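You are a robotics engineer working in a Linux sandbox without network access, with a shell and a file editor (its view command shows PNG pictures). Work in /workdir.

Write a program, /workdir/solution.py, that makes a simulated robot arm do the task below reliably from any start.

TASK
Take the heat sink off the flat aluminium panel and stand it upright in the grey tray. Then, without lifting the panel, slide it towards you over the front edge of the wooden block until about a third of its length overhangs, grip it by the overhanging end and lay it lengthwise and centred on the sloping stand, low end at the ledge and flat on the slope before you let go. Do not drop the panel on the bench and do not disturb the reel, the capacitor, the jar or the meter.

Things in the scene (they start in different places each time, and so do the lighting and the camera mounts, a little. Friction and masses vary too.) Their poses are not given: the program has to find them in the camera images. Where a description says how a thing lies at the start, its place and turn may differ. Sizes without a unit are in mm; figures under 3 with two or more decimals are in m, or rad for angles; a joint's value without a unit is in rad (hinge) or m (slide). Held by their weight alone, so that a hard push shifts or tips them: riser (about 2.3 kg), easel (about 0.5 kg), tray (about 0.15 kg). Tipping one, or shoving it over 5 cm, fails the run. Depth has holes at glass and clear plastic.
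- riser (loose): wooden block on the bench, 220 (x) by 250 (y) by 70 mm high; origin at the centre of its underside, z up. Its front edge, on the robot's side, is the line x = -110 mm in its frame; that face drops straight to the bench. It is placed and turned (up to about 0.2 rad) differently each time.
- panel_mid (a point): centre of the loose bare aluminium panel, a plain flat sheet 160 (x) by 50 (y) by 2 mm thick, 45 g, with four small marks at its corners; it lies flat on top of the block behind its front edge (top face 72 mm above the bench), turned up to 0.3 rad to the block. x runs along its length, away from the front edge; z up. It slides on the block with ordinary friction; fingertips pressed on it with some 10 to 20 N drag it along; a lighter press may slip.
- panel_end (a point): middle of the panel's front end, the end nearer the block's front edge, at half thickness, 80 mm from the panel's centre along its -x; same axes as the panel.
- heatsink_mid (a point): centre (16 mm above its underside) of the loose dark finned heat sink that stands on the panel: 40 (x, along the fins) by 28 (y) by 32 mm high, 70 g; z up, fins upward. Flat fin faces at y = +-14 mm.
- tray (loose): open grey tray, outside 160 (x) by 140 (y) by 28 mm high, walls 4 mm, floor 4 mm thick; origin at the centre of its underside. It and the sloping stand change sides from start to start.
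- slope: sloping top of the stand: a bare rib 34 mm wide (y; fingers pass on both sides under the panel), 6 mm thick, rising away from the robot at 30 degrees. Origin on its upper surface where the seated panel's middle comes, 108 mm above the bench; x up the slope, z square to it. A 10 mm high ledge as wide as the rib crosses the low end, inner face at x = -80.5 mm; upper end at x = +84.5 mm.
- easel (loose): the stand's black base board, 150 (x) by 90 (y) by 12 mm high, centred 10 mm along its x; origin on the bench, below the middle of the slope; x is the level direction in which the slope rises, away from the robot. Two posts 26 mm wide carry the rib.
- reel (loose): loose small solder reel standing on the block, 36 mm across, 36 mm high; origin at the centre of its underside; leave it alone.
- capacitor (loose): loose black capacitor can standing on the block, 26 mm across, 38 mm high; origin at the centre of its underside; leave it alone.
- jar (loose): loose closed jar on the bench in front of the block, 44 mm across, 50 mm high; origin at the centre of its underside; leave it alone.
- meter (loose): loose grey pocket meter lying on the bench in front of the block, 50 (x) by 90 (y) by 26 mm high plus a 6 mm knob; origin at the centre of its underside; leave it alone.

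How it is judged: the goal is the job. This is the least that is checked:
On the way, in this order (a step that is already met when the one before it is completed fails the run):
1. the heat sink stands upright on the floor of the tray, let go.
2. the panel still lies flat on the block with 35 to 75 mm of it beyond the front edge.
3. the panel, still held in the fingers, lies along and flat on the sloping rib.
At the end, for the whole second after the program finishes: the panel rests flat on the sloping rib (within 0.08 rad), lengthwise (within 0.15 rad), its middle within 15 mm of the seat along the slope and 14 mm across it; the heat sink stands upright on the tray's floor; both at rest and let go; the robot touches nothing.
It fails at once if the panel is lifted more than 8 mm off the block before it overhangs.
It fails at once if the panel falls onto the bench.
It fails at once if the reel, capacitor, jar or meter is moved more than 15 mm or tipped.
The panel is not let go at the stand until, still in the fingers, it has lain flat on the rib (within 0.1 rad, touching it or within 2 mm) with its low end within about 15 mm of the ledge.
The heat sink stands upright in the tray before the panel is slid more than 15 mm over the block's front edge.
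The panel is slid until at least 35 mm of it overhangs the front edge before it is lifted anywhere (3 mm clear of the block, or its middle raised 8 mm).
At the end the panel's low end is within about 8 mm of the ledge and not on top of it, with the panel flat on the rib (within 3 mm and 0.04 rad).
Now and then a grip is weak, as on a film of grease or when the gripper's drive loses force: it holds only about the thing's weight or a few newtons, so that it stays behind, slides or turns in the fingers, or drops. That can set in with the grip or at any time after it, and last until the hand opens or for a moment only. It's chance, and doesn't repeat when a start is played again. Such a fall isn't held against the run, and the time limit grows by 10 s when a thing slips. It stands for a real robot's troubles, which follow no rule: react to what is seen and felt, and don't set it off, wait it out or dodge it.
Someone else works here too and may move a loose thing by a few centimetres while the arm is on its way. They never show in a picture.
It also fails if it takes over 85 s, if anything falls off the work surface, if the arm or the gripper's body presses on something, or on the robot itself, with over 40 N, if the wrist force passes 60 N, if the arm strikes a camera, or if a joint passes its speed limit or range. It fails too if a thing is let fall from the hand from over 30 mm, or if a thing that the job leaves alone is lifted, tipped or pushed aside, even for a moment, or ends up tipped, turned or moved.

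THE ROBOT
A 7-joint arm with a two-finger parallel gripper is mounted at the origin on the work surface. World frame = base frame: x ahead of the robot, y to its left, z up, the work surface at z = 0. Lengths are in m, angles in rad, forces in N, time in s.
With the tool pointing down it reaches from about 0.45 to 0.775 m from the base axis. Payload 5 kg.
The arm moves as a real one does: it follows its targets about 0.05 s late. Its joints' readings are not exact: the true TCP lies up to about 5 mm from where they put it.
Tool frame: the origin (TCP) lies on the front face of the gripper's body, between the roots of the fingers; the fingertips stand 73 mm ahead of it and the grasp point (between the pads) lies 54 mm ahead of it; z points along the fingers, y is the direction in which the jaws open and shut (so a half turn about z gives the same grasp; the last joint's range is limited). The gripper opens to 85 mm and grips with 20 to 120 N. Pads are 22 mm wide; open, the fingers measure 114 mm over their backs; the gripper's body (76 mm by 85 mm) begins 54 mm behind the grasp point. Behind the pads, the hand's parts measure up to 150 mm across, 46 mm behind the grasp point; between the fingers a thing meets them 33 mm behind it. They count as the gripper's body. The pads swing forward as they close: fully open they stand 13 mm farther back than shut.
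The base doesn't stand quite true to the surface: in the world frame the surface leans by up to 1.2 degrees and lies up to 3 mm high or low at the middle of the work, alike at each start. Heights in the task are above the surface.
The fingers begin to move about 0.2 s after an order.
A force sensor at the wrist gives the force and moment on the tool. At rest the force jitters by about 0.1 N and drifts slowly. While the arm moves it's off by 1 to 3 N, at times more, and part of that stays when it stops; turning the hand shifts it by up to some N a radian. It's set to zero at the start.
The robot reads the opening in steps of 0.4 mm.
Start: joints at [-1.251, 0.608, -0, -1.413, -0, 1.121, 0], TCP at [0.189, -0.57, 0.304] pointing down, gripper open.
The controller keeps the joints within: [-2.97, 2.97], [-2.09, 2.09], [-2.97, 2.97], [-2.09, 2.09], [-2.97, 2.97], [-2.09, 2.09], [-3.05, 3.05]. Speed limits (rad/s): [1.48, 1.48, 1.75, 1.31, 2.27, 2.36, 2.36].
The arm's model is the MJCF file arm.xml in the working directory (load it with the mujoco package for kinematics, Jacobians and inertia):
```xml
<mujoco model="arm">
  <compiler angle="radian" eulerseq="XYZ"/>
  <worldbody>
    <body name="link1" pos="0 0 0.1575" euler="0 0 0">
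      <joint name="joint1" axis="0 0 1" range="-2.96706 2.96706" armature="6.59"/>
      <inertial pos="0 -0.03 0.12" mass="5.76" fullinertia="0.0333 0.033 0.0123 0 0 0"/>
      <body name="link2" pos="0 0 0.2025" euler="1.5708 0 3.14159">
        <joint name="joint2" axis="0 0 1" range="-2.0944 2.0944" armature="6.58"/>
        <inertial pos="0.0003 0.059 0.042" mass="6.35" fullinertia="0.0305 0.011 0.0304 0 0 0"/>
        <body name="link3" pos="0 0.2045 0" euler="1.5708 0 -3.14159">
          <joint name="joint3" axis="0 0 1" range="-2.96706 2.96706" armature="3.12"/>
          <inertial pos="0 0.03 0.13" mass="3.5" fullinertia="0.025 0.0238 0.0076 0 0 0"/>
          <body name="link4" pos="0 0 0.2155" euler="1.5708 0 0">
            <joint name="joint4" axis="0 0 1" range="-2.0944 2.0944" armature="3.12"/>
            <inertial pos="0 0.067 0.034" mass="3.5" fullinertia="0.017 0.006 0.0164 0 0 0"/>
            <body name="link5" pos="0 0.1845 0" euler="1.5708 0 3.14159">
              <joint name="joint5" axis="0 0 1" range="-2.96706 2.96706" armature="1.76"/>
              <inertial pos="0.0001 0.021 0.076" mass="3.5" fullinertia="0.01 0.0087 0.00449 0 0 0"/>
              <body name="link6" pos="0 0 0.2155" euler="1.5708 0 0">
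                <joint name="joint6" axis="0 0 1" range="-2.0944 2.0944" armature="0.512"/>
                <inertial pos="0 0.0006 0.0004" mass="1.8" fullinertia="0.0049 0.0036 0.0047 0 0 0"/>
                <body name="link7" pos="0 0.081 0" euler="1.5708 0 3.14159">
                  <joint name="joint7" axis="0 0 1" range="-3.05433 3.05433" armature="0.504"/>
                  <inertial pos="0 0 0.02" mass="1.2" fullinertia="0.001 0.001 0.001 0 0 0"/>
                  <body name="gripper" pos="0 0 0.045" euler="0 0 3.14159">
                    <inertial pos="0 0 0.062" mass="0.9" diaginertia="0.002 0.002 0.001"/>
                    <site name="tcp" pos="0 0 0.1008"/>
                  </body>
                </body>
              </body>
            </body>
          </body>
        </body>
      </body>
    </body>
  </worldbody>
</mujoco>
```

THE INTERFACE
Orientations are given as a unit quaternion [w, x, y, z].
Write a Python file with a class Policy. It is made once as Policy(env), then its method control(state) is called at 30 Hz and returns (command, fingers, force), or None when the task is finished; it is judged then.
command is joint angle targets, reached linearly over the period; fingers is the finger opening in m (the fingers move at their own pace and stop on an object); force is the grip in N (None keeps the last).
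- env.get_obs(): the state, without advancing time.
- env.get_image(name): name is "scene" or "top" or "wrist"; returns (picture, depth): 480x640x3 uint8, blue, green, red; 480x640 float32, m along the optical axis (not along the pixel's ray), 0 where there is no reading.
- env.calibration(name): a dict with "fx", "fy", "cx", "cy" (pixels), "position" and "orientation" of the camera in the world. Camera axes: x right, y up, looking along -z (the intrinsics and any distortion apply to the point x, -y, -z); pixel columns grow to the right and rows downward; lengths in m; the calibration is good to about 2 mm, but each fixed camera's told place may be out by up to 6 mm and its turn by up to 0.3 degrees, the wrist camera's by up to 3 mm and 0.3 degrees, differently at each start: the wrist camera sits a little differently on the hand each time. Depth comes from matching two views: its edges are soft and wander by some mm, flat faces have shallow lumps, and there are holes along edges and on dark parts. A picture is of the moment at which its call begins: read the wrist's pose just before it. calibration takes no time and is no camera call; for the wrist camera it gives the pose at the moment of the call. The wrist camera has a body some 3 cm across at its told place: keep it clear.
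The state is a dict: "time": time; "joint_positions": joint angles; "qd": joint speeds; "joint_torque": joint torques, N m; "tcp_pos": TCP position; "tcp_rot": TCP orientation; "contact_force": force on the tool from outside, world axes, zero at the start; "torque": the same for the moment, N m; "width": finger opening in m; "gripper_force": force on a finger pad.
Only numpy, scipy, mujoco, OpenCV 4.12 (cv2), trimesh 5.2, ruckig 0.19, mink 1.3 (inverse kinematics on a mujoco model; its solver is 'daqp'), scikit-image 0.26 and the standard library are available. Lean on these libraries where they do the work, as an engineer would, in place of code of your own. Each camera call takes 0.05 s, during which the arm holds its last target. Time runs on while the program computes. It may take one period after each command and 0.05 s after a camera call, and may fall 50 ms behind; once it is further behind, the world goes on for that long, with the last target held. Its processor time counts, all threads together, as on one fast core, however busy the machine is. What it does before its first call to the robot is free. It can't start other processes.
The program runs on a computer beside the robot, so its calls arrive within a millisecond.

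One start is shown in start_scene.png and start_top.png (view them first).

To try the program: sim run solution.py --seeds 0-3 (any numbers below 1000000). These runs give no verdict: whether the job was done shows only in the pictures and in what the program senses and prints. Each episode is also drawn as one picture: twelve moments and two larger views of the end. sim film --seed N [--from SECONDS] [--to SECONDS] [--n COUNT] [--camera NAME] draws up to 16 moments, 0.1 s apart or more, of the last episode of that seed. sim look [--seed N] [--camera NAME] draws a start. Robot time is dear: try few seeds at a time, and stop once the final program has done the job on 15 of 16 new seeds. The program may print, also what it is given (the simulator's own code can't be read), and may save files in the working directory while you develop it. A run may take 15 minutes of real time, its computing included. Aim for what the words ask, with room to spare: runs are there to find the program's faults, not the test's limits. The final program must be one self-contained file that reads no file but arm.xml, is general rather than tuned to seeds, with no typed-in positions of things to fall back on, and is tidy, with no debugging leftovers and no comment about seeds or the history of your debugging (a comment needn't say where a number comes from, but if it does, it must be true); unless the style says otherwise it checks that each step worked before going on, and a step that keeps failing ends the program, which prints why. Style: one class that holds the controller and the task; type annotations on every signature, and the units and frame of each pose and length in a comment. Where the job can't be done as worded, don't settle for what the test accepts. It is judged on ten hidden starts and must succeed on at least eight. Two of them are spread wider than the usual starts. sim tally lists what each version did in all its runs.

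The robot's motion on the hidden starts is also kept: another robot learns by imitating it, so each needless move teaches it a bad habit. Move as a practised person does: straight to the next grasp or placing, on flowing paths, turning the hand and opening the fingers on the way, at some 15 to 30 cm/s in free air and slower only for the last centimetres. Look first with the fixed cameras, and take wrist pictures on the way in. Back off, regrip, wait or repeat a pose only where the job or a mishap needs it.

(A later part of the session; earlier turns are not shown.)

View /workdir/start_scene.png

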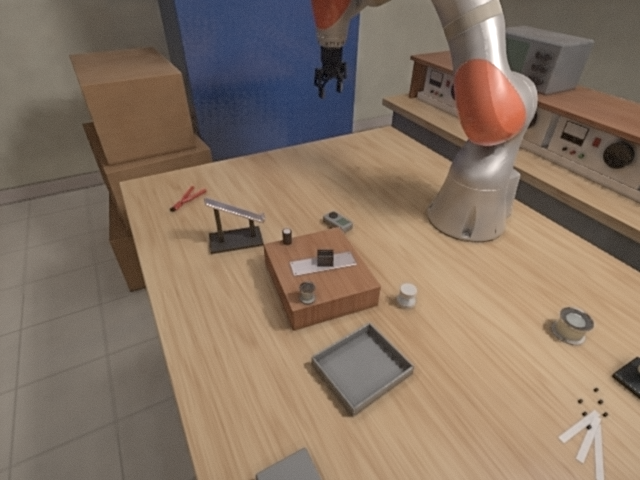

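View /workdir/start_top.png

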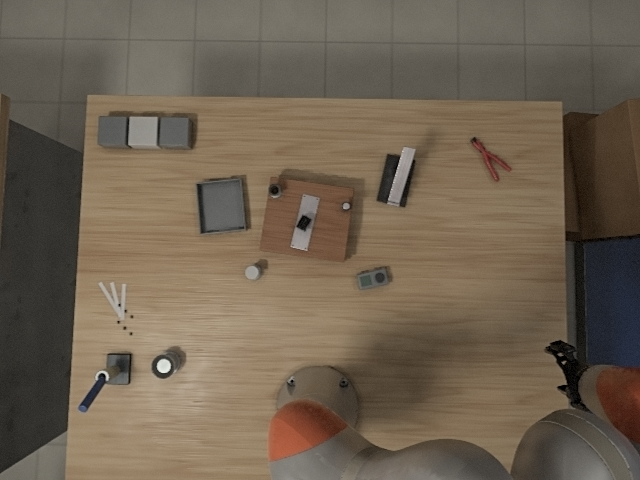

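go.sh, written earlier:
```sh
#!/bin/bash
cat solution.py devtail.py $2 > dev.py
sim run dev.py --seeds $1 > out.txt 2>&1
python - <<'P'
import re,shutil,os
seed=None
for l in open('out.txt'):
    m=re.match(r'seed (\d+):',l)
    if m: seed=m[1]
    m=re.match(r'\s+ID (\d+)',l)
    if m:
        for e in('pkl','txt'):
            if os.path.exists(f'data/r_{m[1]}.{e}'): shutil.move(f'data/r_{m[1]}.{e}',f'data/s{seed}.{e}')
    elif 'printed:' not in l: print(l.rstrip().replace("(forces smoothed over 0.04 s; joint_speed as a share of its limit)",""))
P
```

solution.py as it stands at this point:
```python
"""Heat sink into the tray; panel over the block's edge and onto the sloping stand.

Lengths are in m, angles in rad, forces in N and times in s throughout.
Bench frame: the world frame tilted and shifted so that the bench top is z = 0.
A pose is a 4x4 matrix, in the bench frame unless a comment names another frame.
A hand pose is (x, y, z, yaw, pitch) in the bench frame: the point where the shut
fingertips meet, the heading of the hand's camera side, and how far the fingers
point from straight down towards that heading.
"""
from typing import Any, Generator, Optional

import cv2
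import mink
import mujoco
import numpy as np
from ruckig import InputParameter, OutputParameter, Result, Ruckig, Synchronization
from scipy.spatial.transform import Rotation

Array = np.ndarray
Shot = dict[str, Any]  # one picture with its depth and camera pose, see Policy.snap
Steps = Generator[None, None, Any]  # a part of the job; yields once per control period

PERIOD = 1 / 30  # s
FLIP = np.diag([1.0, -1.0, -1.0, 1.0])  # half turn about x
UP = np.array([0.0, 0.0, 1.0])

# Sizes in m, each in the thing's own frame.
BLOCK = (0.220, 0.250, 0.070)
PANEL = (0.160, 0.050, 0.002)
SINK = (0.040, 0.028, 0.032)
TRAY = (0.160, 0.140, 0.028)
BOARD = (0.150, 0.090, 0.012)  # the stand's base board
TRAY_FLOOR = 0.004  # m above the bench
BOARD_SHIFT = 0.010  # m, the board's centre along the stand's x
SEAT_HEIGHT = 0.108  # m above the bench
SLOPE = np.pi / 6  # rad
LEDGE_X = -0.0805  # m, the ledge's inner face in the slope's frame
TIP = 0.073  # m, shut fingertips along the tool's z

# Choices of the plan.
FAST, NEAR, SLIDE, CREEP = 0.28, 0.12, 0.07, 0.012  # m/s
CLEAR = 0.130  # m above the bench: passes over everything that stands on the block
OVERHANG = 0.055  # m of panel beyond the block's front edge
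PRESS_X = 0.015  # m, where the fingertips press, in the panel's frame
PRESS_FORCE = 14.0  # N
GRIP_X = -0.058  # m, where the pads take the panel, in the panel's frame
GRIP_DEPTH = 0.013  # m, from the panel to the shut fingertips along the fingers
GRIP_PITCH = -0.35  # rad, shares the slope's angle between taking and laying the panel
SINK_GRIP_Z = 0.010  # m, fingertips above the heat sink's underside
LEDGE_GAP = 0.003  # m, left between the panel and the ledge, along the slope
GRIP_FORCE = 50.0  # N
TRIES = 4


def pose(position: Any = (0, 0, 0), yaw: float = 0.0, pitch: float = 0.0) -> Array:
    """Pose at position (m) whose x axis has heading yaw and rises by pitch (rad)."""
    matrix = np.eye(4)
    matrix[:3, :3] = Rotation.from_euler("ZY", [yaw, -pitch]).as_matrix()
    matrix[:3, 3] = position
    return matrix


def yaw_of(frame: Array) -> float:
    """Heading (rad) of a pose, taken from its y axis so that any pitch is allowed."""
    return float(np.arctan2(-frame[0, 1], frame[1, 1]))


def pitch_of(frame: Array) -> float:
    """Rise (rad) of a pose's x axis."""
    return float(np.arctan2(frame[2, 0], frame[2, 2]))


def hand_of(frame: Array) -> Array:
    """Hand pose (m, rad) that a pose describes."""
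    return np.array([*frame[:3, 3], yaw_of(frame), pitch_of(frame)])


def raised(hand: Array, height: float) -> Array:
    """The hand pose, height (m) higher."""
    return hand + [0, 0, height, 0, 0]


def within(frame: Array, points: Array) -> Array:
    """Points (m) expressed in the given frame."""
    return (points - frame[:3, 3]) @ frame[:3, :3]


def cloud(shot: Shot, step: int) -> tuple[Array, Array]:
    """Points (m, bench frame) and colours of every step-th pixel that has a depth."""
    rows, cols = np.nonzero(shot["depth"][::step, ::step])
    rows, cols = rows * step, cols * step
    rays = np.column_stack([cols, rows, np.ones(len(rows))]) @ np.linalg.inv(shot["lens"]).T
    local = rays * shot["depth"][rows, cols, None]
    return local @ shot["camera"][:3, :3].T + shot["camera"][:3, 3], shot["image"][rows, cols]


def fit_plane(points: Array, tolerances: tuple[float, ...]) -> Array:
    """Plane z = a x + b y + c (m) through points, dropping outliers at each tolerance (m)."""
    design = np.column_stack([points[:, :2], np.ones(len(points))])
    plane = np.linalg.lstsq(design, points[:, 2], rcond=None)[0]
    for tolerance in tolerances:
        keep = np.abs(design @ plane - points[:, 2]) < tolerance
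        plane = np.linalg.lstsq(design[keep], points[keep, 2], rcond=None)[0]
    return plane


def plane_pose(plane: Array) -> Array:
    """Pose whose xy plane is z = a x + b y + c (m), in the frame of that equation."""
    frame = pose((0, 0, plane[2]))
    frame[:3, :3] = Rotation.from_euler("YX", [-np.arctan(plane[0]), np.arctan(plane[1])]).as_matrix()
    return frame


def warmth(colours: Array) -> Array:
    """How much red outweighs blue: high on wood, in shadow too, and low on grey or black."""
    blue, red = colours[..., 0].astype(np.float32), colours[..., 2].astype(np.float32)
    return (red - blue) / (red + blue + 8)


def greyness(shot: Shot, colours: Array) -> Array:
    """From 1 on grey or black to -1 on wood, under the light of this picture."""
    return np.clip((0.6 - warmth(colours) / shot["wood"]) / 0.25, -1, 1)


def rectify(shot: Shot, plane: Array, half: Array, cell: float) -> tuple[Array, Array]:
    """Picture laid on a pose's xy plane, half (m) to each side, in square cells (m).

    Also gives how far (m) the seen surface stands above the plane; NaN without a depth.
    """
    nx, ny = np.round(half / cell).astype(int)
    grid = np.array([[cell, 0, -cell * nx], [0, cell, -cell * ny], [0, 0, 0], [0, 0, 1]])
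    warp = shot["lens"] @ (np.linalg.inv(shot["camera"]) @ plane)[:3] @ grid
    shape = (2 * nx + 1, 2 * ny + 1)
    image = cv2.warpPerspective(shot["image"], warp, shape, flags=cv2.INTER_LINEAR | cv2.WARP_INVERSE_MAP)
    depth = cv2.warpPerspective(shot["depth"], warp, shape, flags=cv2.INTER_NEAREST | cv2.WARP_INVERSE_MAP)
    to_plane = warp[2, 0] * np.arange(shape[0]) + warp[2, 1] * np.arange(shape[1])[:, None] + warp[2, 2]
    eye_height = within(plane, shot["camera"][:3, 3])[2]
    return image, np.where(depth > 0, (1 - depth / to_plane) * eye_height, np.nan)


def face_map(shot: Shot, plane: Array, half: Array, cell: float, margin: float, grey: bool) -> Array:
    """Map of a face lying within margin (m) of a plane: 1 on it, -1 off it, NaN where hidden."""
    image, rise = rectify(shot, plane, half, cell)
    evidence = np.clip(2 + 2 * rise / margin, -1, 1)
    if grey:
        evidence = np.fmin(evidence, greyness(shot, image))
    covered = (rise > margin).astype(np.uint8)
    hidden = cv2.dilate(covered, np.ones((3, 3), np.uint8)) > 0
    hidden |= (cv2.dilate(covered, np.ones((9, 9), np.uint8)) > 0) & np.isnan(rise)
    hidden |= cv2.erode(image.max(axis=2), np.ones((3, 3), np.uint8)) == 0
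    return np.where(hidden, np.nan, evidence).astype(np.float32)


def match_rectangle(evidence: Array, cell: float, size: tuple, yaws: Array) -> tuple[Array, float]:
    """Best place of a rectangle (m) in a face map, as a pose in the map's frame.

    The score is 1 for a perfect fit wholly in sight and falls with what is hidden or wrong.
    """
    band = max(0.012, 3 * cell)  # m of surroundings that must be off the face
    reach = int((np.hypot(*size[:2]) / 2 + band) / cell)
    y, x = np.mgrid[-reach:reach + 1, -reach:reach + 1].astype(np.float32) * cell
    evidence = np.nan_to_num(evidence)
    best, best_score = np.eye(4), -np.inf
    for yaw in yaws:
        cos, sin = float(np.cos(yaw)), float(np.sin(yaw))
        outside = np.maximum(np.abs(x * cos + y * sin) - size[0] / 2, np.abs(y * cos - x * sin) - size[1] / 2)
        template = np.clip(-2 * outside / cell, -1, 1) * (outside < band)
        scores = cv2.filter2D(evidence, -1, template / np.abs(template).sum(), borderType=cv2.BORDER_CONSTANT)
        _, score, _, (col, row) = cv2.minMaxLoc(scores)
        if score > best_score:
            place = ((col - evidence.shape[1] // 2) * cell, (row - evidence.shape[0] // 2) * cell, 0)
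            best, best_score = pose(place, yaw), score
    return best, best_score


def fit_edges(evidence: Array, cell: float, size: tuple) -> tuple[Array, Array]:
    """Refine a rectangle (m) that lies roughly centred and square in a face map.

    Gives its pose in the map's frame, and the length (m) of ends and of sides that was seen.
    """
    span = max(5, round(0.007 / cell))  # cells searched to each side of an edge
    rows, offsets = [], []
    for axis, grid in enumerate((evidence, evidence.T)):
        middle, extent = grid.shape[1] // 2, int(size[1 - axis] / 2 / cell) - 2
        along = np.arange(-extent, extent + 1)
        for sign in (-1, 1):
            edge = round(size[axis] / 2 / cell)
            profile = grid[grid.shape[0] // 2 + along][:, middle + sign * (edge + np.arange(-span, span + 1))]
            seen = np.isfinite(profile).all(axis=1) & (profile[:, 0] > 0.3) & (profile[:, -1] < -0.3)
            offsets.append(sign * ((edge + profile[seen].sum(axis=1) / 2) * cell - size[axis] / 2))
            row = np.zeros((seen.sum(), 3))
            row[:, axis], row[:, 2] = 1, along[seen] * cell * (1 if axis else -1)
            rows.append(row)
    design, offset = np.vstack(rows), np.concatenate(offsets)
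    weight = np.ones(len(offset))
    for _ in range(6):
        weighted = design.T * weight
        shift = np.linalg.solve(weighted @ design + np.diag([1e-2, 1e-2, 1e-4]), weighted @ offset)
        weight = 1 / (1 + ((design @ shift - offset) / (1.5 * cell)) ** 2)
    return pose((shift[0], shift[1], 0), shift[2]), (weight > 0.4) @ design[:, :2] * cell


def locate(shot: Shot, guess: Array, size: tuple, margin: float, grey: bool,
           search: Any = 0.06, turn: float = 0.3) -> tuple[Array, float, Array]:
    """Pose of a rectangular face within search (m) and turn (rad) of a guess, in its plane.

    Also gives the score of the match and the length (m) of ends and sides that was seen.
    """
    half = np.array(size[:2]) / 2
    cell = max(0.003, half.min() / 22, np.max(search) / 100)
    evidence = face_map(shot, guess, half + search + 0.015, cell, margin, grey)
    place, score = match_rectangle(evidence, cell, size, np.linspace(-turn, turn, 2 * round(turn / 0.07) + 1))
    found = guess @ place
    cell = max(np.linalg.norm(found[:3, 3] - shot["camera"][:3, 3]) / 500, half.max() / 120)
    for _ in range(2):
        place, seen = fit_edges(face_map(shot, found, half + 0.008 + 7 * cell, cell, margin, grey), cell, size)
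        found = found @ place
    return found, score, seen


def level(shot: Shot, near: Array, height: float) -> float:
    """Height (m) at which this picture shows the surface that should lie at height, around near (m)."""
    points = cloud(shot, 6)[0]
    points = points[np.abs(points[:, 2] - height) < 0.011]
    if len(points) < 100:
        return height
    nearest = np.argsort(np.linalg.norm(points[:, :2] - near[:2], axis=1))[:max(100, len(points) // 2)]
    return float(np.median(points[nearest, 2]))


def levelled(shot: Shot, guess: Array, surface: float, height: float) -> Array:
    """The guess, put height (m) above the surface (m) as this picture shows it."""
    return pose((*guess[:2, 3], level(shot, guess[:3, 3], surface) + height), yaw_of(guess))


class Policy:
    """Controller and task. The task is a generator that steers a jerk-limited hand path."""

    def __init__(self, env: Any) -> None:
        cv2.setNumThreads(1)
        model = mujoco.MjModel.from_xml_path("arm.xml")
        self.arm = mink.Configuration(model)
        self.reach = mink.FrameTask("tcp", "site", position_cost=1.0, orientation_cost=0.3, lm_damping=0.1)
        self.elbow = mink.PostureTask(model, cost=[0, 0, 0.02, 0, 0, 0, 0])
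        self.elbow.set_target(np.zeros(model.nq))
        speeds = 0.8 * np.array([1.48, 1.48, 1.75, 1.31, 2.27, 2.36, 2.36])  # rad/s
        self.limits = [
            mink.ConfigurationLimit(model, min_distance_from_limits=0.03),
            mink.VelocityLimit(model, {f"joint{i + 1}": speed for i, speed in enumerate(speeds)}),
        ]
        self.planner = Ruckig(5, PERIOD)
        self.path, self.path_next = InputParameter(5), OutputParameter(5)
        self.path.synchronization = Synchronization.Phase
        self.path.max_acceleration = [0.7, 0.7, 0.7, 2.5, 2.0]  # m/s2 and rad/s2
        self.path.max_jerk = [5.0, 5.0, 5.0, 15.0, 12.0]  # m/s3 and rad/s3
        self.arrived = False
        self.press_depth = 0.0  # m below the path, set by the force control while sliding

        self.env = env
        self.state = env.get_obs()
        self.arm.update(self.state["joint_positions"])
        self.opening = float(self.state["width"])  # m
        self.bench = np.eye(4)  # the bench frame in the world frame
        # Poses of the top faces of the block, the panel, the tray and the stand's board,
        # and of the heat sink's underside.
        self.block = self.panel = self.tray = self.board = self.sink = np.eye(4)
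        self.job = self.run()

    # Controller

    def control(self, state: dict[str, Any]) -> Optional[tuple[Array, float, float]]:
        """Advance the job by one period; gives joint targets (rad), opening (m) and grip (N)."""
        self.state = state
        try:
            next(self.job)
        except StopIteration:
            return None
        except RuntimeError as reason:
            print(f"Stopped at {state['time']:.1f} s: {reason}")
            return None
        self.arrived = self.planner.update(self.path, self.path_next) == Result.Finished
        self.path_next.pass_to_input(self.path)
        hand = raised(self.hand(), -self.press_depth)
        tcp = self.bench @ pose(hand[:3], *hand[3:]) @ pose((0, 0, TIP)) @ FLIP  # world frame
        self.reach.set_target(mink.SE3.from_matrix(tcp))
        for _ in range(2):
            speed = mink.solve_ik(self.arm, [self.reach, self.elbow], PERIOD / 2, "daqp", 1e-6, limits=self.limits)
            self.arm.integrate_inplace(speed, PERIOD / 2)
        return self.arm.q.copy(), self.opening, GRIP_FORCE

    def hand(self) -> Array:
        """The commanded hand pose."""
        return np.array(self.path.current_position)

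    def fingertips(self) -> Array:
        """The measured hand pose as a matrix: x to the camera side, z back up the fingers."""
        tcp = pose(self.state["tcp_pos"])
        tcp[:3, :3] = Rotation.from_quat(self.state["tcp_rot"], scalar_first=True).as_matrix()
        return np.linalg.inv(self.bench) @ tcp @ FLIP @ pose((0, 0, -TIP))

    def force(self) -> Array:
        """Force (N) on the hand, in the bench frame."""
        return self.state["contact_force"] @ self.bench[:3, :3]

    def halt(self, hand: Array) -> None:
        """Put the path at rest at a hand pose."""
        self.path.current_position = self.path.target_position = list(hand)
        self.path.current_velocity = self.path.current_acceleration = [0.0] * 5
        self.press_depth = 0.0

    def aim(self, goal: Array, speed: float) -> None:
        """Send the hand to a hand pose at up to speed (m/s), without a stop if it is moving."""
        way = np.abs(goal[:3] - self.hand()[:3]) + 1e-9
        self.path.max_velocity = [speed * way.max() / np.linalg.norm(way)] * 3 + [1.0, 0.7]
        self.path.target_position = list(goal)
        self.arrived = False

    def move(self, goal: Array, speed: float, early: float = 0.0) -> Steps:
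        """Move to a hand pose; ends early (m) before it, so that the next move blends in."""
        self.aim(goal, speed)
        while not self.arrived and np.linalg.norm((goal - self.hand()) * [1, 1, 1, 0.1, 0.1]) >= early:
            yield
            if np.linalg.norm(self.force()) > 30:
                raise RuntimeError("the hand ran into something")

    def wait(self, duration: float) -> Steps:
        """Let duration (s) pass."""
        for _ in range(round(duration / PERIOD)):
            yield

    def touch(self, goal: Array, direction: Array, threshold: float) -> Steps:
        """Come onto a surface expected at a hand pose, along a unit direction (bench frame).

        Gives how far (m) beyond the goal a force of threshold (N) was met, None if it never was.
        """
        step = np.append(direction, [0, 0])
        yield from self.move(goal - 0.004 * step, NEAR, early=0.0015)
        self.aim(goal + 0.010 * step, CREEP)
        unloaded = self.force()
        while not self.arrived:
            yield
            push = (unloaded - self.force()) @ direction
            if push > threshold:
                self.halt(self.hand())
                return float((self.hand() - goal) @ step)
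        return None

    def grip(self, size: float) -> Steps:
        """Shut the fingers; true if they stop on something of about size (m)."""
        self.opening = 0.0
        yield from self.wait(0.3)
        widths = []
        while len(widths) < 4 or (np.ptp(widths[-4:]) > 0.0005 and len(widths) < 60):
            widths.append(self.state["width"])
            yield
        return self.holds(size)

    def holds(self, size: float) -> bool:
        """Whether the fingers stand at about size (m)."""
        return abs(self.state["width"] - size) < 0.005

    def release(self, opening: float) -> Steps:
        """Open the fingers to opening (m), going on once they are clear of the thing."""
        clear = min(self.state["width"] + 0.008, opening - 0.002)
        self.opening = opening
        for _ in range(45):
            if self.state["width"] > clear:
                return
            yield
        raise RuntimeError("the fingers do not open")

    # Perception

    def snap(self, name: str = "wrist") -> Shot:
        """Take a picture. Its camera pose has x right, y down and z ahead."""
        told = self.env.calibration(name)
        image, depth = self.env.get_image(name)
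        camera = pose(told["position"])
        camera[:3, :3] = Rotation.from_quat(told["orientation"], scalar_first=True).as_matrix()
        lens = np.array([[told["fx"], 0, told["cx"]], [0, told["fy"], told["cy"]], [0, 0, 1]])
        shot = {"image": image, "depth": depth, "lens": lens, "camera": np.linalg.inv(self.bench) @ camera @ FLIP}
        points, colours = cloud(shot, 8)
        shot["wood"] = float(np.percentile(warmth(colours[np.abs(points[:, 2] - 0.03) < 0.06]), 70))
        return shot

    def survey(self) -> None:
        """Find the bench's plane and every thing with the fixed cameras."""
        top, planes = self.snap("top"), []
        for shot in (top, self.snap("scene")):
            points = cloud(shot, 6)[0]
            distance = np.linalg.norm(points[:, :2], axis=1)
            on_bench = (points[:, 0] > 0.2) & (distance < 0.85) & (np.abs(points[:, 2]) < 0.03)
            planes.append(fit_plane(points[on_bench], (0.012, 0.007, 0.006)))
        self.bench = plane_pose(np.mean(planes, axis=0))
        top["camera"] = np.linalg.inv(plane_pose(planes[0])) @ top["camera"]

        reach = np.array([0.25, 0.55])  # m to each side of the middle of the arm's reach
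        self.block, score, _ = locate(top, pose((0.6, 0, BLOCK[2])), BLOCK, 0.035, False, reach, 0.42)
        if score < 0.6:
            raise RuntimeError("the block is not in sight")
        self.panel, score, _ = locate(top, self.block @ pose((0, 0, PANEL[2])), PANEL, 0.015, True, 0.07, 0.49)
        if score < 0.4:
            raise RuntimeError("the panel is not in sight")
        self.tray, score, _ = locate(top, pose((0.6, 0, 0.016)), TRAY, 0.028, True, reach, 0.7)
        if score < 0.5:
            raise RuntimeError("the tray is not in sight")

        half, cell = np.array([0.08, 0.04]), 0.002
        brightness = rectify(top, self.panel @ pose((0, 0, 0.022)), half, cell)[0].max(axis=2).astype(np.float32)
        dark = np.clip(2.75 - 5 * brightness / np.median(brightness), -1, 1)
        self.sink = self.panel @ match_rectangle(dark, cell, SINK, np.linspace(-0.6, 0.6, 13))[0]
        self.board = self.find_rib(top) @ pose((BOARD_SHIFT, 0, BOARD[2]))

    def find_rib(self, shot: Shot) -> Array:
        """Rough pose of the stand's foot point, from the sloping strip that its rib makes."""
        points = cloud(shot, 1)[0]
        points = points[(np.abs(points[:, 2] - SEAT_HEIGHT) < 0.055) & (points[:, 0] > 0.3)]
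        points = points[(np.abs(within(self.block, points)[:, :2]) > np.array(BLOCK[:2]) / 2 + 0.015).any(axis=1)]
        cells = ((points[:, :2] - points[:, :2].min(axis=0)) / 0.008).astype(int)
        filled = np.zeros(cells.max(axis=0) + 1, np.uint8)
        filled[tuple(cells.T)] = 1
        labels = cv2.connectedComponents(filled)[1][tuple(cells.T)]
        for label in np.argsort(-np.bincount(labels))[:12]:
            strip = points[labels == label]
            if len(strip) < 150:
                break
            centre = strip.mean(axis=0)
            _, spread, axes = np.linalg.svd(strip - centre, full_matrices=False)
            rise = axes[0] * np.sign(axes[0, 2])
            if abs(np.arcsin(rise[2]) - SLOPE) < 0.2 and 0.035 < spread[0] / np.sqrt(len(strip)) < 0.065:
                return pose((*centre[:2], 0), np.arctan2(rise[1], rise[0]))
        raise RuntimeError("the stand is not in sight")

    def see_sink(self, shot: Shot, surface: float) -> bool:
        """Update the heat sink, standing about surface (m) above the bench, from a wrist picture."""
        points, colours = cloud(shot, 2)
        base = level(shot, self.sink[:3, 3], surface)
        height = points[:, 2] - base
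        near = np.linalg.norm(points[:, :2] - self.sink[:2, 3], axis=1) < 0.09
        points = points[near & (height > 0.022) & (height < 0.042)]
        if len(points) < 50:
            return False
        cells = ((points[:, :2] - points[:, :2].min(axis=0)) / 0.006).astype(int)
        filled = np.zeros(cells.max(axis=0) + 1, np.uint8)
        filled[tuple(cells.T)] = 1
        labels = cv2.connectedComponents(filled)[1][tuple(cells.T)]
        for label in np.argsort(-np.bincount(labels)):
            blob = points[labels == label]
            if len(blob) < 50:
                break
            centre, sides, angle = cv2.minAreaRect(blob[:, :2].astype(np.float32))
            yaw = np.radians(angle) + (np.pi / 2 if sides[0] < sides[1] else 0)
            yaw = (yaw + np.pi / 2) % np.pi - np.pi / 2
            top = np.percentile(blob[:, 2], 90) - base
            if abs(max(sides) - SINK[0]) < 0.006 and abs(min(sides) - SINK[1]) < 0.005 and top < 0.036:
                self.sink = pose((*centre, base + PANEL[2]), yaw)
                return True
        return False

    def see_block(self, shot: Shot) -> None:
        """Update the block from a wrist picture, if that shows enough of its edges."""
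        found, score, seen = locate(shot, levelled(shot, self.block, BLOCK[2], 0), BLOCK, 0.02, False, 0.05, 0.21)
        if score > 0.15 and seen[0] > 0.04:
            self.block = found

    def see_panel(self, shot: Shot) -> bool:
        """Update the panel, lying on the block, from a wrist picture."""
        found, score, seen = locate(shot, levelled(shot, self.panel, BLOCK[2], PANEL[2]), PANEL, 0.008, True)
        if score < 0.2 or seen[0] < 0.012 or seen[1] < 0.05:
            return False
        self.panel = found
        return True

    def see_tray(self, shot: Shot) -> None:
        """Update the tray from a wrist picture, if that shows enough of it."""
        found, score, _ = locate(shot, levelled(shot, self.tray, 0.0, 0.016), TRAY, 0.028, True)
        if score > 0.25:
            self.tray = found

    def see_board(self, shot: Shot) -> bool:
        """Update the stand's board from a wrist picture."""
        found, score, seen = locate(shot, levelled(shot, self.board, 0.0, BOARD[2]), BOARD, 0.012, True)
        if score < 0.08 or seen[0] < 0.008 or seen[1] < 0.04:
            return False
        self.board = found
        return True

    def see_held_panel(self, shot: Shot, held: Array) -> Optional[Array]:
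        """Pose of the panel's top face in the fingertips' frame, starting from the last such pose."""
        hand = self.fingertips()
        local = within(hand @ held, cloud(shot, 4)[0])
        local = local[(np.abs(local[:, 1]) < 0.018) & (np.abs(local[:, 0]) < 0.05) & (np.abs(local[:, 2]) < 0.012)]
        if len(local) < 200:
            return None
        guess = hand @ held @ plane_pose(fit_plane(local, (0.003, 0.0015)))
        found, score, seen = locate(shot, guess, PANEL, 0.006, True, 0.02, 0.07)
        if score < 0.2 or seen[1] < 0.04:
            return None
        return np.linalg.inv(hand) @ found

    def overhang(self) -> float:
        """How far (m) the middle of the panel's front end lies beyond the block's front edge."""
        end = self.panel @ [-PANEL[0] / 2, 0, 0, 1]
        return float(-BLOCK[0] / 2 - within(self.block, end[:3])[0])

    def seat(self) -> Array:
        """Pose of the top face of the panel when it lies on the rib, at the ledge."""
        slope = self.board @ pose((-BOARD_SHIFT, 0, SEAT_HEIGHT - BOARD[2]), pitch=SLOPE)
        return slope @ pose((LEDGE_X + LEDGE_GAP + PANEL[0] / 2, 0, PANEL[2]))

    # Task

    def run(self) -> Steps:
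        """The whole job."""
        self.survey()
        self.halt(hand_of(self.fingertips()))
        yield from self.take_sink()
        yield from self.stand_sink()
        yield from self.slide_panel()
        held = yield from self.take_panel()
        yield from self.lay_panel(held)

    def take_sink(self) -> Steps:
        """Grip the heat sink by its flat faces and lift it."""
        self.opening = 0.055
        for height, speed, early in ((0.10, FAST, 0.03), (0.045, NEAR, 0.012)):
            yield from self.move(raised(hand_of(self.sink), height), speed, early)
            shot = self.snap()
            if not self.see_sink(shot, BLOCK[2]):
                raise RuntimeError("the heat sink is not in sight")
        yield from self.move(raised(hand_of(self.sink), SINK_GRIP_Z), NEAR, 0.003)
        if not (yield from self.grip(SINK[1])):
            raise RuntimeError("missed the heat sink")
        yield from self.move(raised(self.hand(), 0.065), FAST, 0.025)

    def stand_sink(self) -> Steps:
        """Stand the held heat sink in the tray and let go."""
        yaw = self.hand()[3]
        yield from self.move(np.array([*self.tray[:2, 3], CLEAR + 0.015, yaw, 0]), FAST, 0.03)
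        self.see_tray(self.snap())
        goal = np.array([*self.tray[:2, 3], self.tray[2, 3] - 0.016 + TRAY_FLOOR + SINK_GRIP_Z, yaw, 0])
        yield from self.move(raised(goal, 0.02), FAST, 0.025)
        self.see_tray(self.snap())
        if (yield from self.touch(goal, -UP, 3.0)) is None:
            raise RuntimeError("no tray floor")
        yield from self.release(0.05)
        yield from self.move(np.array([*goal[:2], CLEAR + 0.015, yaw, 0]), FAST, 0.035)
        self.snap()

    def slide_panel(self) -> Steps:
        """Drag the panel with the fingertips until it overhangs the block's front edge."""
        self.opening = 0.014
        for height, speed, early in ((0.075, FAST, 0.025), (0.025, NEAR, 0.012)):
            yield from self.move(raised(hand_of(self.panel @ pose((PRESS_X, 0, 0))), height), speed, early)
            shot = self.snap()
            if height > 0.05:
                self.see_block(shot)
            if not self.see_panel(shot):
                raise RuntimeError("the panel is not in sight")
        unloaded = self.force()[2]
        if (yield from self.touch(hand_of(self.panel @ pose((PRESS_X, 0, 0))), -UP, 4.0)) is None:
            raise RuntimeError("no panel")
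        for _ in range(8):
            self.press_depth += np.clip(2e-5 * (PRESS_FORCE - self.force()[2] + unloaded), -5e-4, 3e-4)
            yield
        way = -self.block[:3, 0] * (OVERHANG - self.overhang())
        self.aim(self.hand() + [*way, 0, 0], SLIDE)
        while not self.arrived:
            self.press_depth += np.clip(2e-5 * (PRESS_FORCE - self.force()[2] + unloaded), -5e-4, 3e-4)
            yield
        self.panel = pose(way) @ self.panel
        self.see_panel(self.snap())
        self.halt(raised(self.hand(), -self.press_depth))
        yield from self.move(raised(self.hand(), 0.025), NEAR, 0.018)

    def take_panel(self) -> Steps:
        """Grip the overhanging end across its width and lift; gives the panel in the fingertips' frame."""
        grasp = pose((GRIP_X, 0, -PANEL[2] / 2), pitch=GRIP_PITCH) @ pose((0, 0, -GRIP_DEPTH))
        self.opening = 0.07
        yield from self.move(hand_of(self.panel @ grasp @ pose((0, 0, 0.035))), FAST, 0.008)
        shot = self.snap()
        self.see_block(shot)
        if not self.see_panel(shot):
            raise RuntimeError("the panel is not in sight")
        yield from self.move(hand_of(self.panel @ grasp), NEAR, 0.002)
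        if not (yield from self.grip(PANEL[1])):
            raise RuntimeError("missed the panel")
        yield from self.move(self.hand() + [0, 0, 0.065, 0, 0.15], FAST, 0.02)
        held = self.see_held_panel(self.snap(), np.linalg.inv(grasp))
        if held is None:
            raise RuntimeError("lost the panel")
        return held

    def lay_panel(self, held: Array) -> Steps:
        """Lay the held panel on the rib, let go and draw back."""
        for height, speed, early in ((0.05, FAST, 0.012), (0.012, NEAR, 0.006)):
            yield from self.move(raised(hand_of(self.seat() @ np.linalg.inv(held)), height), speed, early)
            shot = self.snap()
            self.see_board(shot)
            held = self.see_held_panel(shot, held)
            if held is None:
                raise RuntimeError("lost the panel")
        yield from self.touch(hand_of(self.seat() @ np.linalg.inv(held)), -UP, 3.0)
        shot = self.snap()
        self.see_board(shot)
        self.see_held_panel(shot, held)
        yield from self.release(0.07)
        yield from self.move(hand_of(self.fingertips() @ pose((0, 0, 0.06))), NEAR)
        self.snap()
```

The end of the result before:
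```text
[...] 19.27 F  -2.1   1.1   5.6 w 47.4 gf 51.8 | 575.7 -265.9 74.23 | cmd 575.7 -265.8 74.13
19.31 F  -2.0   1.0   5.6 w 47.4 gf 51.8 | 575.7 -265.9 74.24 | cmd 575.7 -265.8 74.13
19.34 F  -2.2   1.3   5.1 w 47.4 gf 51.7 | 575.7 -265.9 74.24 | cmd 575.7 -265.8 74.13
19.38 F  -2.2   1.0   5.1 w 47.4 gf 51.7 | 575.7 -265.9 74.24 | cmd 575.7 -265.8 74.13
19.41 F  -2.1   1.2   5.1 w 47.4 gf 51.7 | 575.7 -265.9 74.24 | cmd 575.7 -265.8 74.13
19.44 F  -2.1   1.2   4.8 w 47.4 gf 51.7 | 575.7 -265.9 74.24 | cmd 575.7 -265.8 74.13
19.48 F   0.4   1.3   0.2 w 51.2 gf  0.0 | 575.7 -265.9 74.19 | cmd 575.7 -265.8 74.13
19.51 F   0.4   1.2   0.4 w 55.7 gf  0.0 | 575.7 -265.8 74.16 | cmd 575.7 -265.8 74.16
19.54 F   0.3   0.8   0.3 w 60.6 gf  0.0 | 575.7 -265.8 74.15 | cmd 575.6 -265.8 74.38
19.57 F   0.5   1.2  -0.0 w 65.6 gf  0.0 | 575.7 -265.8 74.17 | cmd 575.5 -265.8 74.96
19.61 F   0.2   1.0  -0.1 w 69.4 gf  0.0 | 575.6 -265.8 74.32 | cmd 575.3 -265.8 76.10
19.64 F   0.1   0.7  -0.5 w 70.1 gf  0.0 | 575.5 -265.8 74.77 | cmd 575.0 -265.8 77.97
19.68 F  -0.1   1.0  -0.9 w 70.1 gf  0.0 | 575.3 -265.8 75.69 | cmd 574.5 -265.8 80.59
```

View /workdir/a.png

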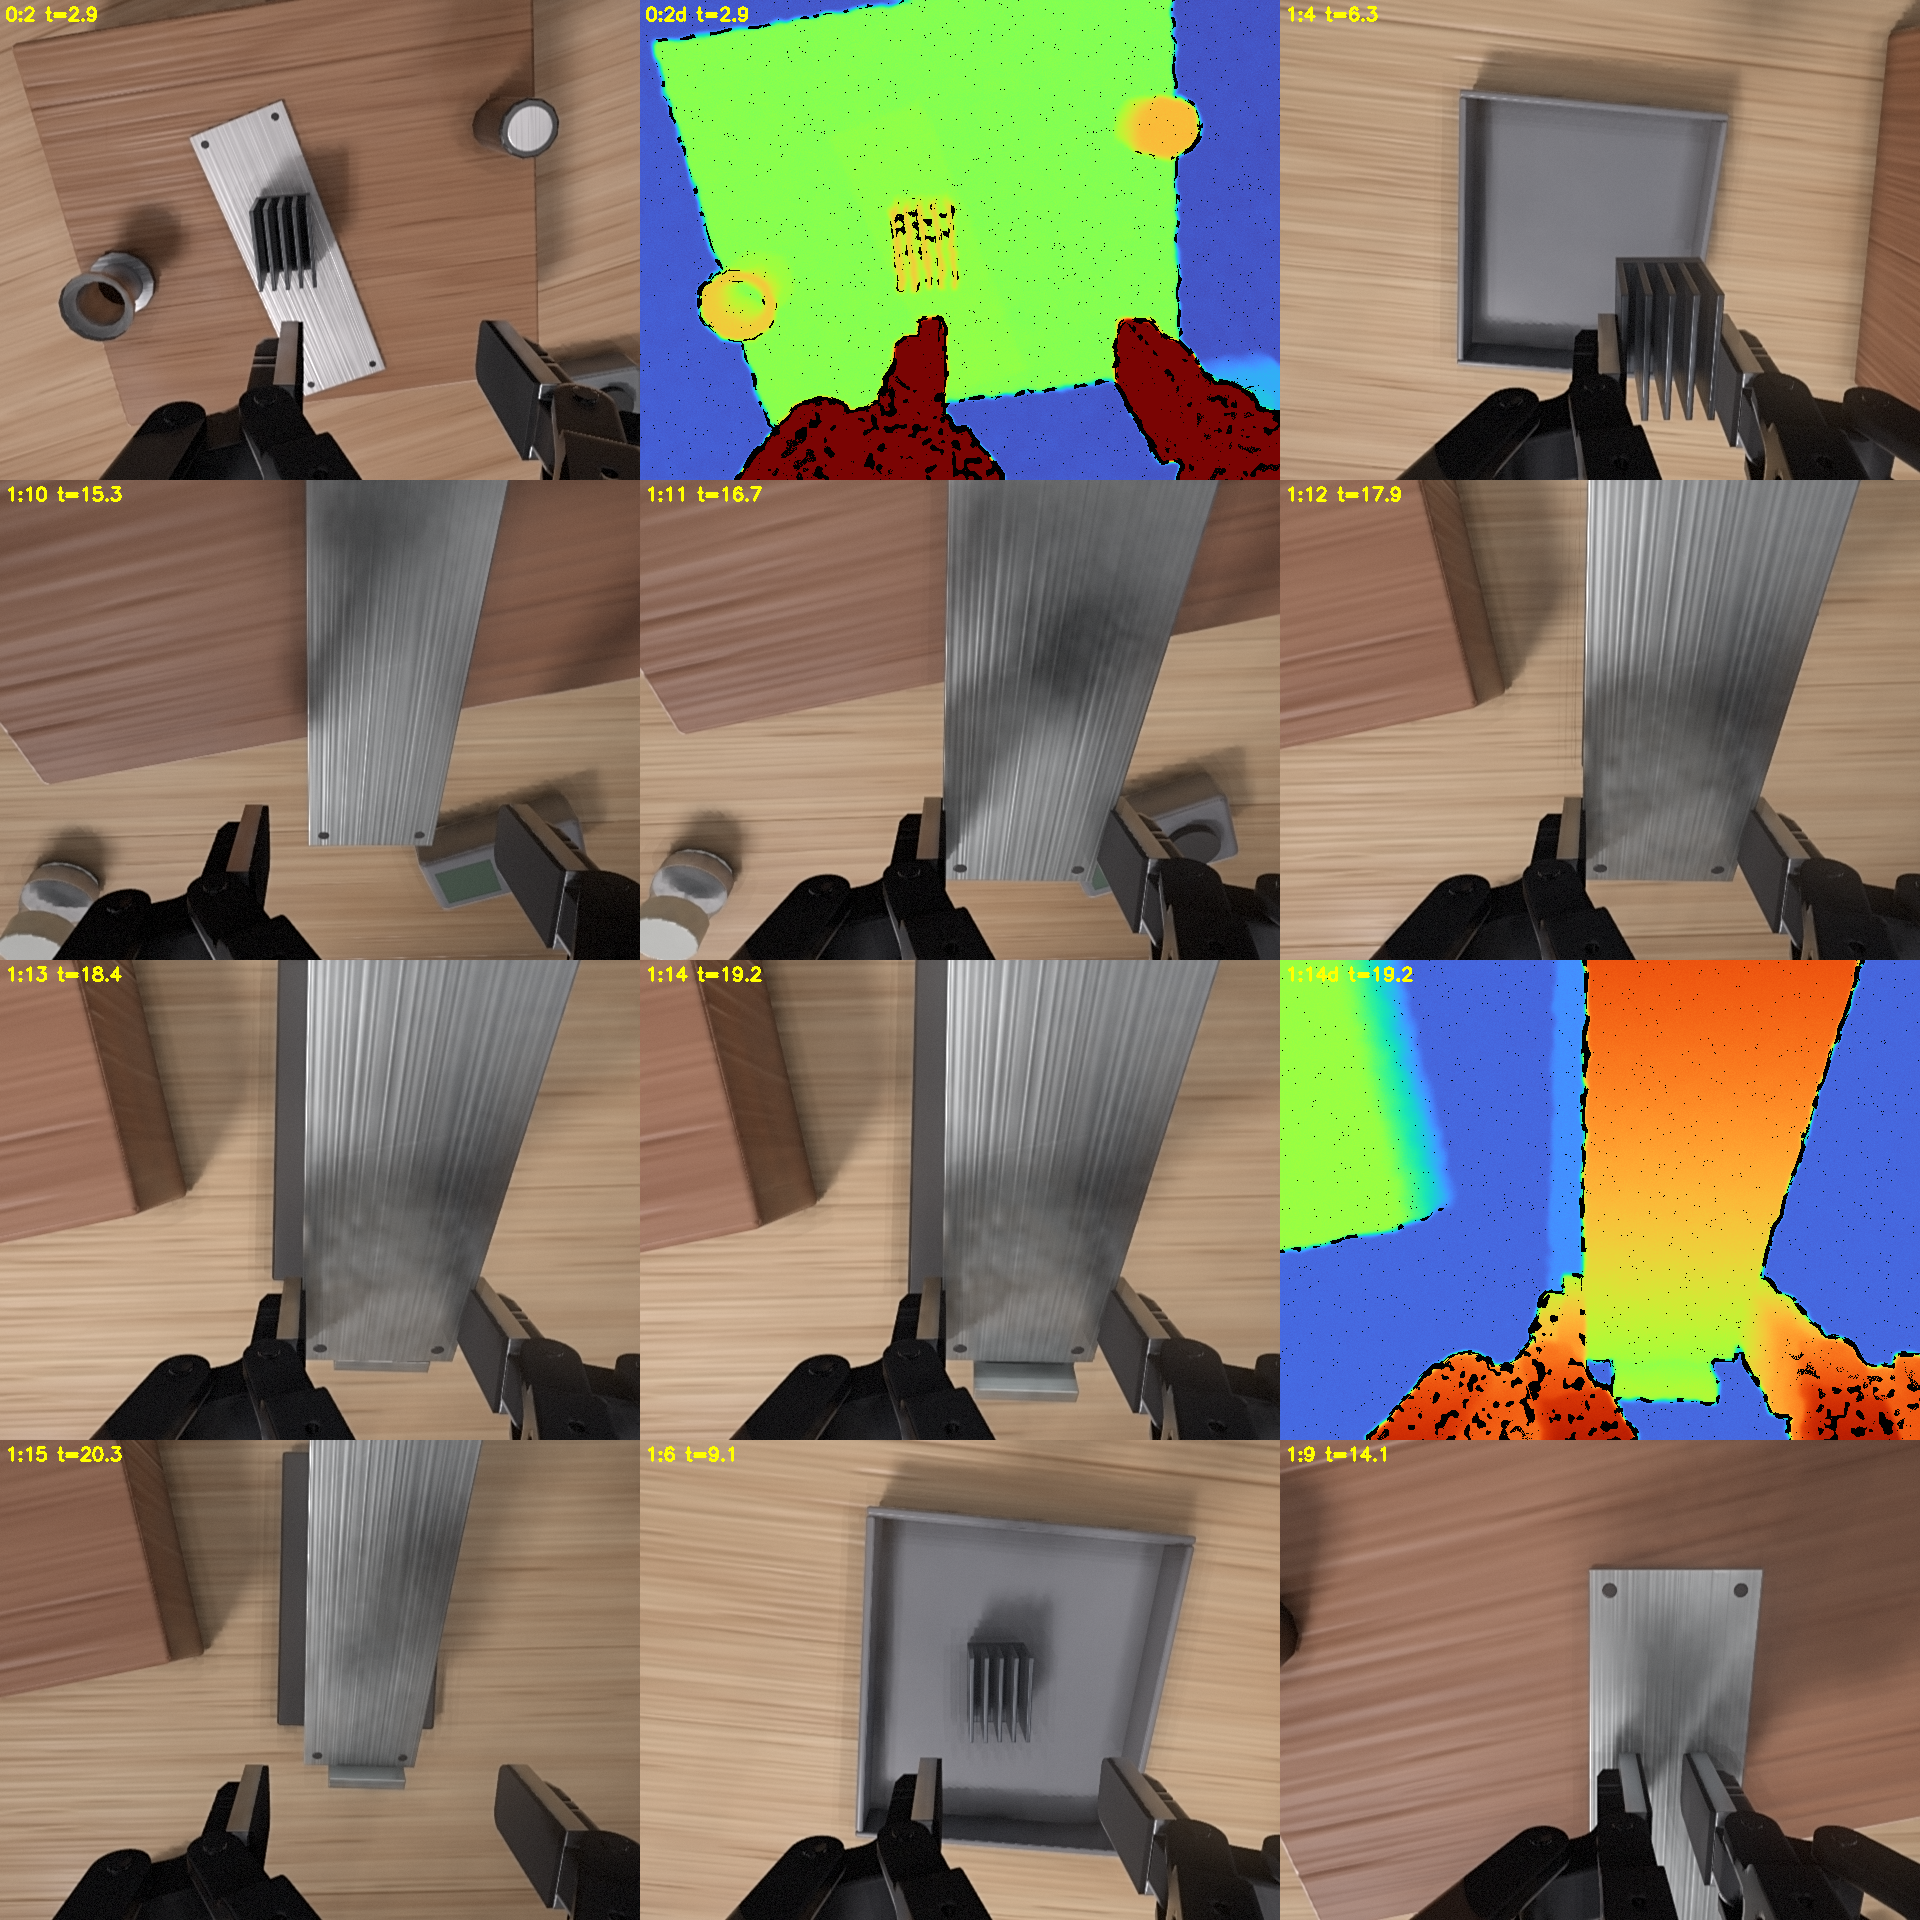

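```bash
cd /workdir; python - <<'E'
s=open('solution.py').read()
def rep(a,b,n=1):
    global s
    assert s.count(a)>=1,a
    s=s.replace(a,b)
rep('''    points = cloud(shot, 6)[0]
    points = points[np.abs(points[:, 2] - height) < 0.011]''','''    points, colours = cloud(shot, 6)
    points = points[(np.abs(points[:, 2] - height) < 0.011) & (greyness(shot, colours) < 0)]''')
rep("/ 0.006).astype(int)","/ 0.009).astype(int)")
rep("span = max(5, round(0.007 / cell))  # cells searched to each side of an edge\n    ","")
rep("def fit_edges(evidence: Array, cell: float, size: tuple)","def fit_edges(evidence: Array, cell: float, size: tuple, span: int)")
rep('''    for _ in range(2):
        place, seen = fit_edges(face_map(shot, found, half + 0.008 + 7 * cell, cell, margin, grey), cell, size)''','''    for span in (max(5, round(0.007 / cell)), 5):
        place, seen = fit_edges(face_map(shot, found, half + (span + 2) * cell, cell, margin, grey), cell, size, span)''')
a=s.index("    def touch(");b=s.index("    def grip(")
s=s[:a]+'''    def touch(self, goal: Array, threshold: float) -> Steps:
        """Come down on a surface expected at a hand pose; true once threshold (N) is felt."""
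        self.aim(raised(goal, 0.004), NEAR, -CREEP)
        while not self.arrived:
            yield
        self.aim(raised(goal, -0.010), CREEP * 1.01)
        yield from self.wait(0.1)
        self.unloaded = self.force()[2]
        while not self.arrived:
            if self.force()[2] - self.unloaded > threshold:
                self.halt(self.hand())
                return True
            yield
        return False

    def press(self, force: float) -> Steps:
        """One period of holding a downward force (N) after a touch."""
        self.press_depth += np.clip(1.2e-5 * (force - self.force()[2] + self.unloaded), -5e-4, 3e-4)
        yield

'''+s[b:]
rep("def aim(self, goal: Array, speed: float)","def aim(self, goal: Array, speed: float, climb: float = 0.0)")
rep("        self.path.target_position = list(goal)\n","        self.path.target_position = list(goal)\n        self.path.target_velocity = [0, 0, climb, 0, 0]\n")
rep("self.path.current_velocity = self.path.current_acceleration = [0.0] * 5","self.path.current_velocity = self.path.target_velocity = self.path.current_acceleration = [0.0] * 5")
rep("        self.press_depth = 0.0  # m below","        self.unloaded = 0.0\n        self.press_depth = 0.0  # m below")
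rep("(yield from self.touch(goal, -UP, 3.0)) is None","not (yield from self.touch(goal, 3.0))")
rep("        unloaded = self.force()[2]\n        if (yield from self.touch(hand_of(self.panel @ pose((PRESS_X, 0, 0))), -UP, 4.0)) is None:","        if not (yield from self.touch(hand_of(self.panel @ pose((PRESS_X, 0, 0))), 4.0)):")
rep("""self.press_depth += np.clip(2e-5 * (PRESS_FORCE - self.force()[2] + unloaded), -5e-4, 3e-4)
            yield""","yield from self.press(PRESS_FORCE)")
rep("for _ in range(8):","for _ in range(4):")
rep('''            if self.state["width"] > clear:
                return
            yield
''','''            if self.state["width"] > clear:
                self.halt(raised(self.hand(), -self.press_depth))
                return
            yield from self.press(min(3.0, self.force()[2] - self.unloaded))
''')
rep('abs(self.state["width"] - size) < 0.005','abs(self.state["width"] + 0.002 - size) < 0.005')
rep("SINK_GRIP_Z), NEAR, 0.003)","SINK_GRIP_Z), NEAR, 0.008)")
rep("hand_of(self.panel @ grasp), NEAR, 0.002","hand_of(self.panel @ grasp), NEAR, 0.006")
a=s.index("        for height, speed, early in ((0.05, FAST, 0.012)");b=s.index("        yield from self.release(0.07)")
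s=s[:a]+'''        goal = raised(hand_of(self.seat() @ np.linalg.inv(held)), 0.065)
        side = np.sign(within(self.board, self.hand()[:3])[1]) * self.board[:3, 1]
        yield from self.move(goal + [*(0.07 * side), 0, 0], FAST, 0.04)
        shot = self.snap()
        self.see_board(shot)
        self.see_held_panel(shot, held)
        for height, speed, early in ((0.06, FAST, 0.005), (0.015, NEAR, 0.012)):
            yield from self.move(raised(hand_of(self.seat() @ np.linalg.inv(held)), height), speed, early)
            shot = self.snap()
            self.see_board(shot)
            now = self.see_held_panel(shot, held)
            if now is None:
                raise RuntimeError("lost the panel")
            if height > 0.05:
                held = now
        yield from self.touch(hand_of(self.seat() @ np.linalg.inv(held)), 3.0)
        shot = self.snap()
        self.see_held_panel(shot, held)
'''+s[b:]
rep("NEAR)\n        self.snap()","NEAR)\n        self.see_board(self.snap())")
open('solution.py','w').write(s)
E
./go.sh 0-7; for i in 0 1 2 3 4 5 6 7; do echo == $i; grep -v '>>\|survey\|None w' data/s$i.txt; done
```

```text
seed 0: ran (4.22 s, 0.1 s of it while the program computed)
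  peaks : {'wrist_N': 6.03, 'joint_speed': 0.39}
    Stopped at 2.9 s: the heat sink is not in sight
seed 1: ran (20.89 s, 0.11 s of it while the program computed)
  peaks : {'wrist_N': 17.59, 'joint_speed': 0.52}
seed 2: ran (5.02 s, 0.12 s of it while the program computed)
  peaks : {'wrist_N': 5.86, 'joint_speed': 0.43}
    Stopped at 3.7 s: the heat sink is not in sight
seed 3: ran (4.49 s, 0.11 s of it while the program computed)
  peaks : {'wrist_N': 6.06, 'joint_speed': 0.55}
    Stopped at 3.1 s: the heat sink is not in sight
seed 4: ran (5.08 s, 0.07 s of it while the program computed)
  peaks : {'wrist_N': 5.96, 'joint_speed': 0.41}
    Stopped at 3.7 s: the heat sink is not in sight
seed 5: ran (5.14 s, 0.07 s of it while the program computed)
  peaks : {'wrist_N': 6.19, 'joint_speed': 0.58}
    Stopped at 3.8 s: the heat sink is not in sight
seed 6: ran (4.45 s, 0.07 s of it while the program computed)
  peaks : {'wrist_N': 5.75, 'joint_speed': 0.42}
    Stopped at 3.1 s: the heat sink is not in sight
seed 7: ran (5.28 s, 0.11 s of it while the program computed)
  peaks : {'wrist_N': 5.57, 'joint_speed': 0.44}
    Stopped at 3.9 s: the heat sink is not in sight
seed 0 drawn, picture: /workdir/pics/film_20_0.png
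seed 1 drawn, picture: /workdir/pics/film_20_1.png
seed 2 drawn, picture: /workdir/pics/film_20_2.png
seed 3 drawn, picture: /workdir/pics/film_20_3.png
seed 4 drawn, picture: /workdir/pics/film_20_4.png
seed 5 drawn, picture: /workdir/pics/film_20_5.png
seed 6 drawn, picture: /workdir/pics/film_20_6.png
seed 7 drawn, picture: /workdir/pics/film_20_7.png
8 run
== 0
 2.87 #2 see_sink False (598.1 6.7 72.0 y-0.280 p0.000) d[0. 0. 0.] 11ms  
== 1
 2.94 #2 see_sink True (702.5 -45.1 74.5 y0.145 p0.000) d[ 5.1 -2.4  2.5] 10ms  
 3.52 #3 see_sink True (700.9 -46.7 74.3 y0.146 p0.000) d[-1.7 -1.6 -0.2] 11ms  
 4.47 << grip True w 26.9 gf 50.4 F [0.2 1.4 3.7]
 6.24 #4 see_tray None (632.7 259.9 17.5 y0.029 p0.000) d[ 0.2 -1.4  1.5] sc 0.73 seen [137. 157.] 23ms  
 6.92 #5 see_tray None (633.2 258.9 16.8 y0.028 p0.000) d[ 0.6 -1.  -0.7] sc 0.57 seen [138. 141.] 20ms  
 7.88 << touch True w 26.9 gf 52.0 F [-1.7  0.7 15.2]
10.16 #7 see_block None (682.1 -39.2 72.3 y0.188 p0.000) d[ 6.2 -3.3  2.3] sc 0.55 seen [69. 52.] 15ms  
10.16 #7 see_panel True (693.6 -41.2 74.2 y-0.027 p0.000) d[ 4.1 -2.9  2.2] sc 0.70 seen [ 59. 227.] 15ms OH -42.8 
10.71 #8 see_panel True (693.8 -41.6 74.2 y-0.031 p0.000) d[ 0.1 -0.4 -0. ] sc 0.56 seen [ 53. 173.] 15ms OH -42.9 
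11.62 << touch True w 14.0 gf 8.5 F [-2.8  1.4 16.7]
13.39 #9 see_panel True (598.6 -60.0 74.2 y-0.033 p0.000) d[ 1.  -0.1 -0.1] sc 0.43 seen [ 47. 128.] 16ms OH 54.0 
14.51 #10 see_block None (682.1 -39.2 72.3 y0.188 p0.000) d[0. 0. 0.] sc 0.23 seen [32.  3.] 16ms  
14.51 #10 see_panel True (598.0 -59.5 74.9 y-0.033 p0.000) d[-0.6  0.5  0.7] sc 0.77 seen [ 47. 259.] 16ms OH 54.5 
15.49 << grip True w 47.8 gf 50.9 F [0.5 1.3 1.9]
15.96 #11 see_held_panel  (54.9 0.6 32.8 y-0.017 p0.338)  sc 0.58 seen [ 43. 171.] 7ms  vs seat (-23.5 205.1 21.7 y-0.014 p-0.446)
15.96 << take_panel  w 47.8 gf 51.3 F [0.5 0.9 0.3]
16.68 #12 see_board False (629.5 -265.3 12.0 y-0.037 p0.000) d[0. 0. 0.] sc 0.21 seen [44.  0.] 16ms  
16.68 #12 see_held_panel  (54.3 0.4 32.6 y-0.023 p0.338)  sc 0.58 seen [ 39. 156.] 7ms  vs seat (16.8 111.4 54.7 y-0.015 p-0.112)
17.32 #13 see_board False (629.5 -265.3 12.0 y-0.037 p0.000) d[0. 0. 0.] sc 0.13 seen [ 0. 88.] 19ms  
17.32 #13 see_held_panel  (54.7 0.8 32.7 y-0.021 p0.339)  sc 0.58 seen [ 41. 169.] 8ms  vs seat (28.5 6.1 53.5 y-0.010 p0.001)
17.81 #14 see_board False (629.5 -265.3 12.0 y-0.037 p0.000) d[0. 0. 0.] sc 0.17 seen [  0. 103.] 18ms  
17.81 #14 see_held_panel  (54.9 0.8 32.8 y-0.019 p0.339)  sc 0.58 seen [ 41. 165.] 12ms  vs seat (15.8 -0.3 27.7 y-0.005 p0.001)
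18.36 << touch True w 47.8 gf 52.0 F [-3.1  1.4  8.6]
18.36 #15 see_held_panel  (32.0 1.6 24.8 y-0.026 p0.338)  sc 0.61 seen [  0. 166.] 7ms  vs seat (-22.7 -0.1 2.3 y-0.011 p-0.001)
19.54 #16 see_board True (630.8 -270.0 15.4 y-0.038 p0.000) d[ 1.4 -4.7  3.4] sc 0.24 seen [ 16. 146.] 19ms  
== 2
 3.05 #2 see_sink True (636.1 30.3 71.8 y0.068 p0.000) d[-6.9  2.9 -0.2] 7ms  
 3.67 #3 see_sink False (636.1 30.3 71.8 y0.068 p0.000) d[0. 0. 0.] 7ms  
== 3
 3.14 #2 see_sink False (705.3 17.8 72.0 y-0.303 p0.000) d[0. 0. 0.] 11ms  
== 4
 3.04 #2 see_sink True (621.9 64.8 67.6 y0.261 p0.000) d[ 5.   5.7 -4.4] 10ms  
 3.73 #3 see_sink False (621.9 64.8 67.6 y0.261 p0.000) d[0. 0. 0.] 7ms  
== 5
 3.14 #2 see_sink True (716.3 29.7 69.0 y-0.120 p-0.000) d[ 1.8  4.1 -3. ] 11ms  
 3.79 #3 see_sink False (716.3 29.7 69.0 y-0.120 p-0.000) d[0. 0. 0.] 7ms  
== 6
 3.10 #2 see_sink False (597.1 89.0 72.0 y-0.317 p0.000) d[0. 0. 0.] 8ms  
== 7
 3.27 #2 see_sink True (594.8 139.3 67.5 y0.017 p0.000) d[ 0.8  8.7 -4.5] 7ms  
 3.92 #3 see_sink False (594.8 139.3 67.5 y0.017 p0.000) d[0. 0. 0.] 7ms
```

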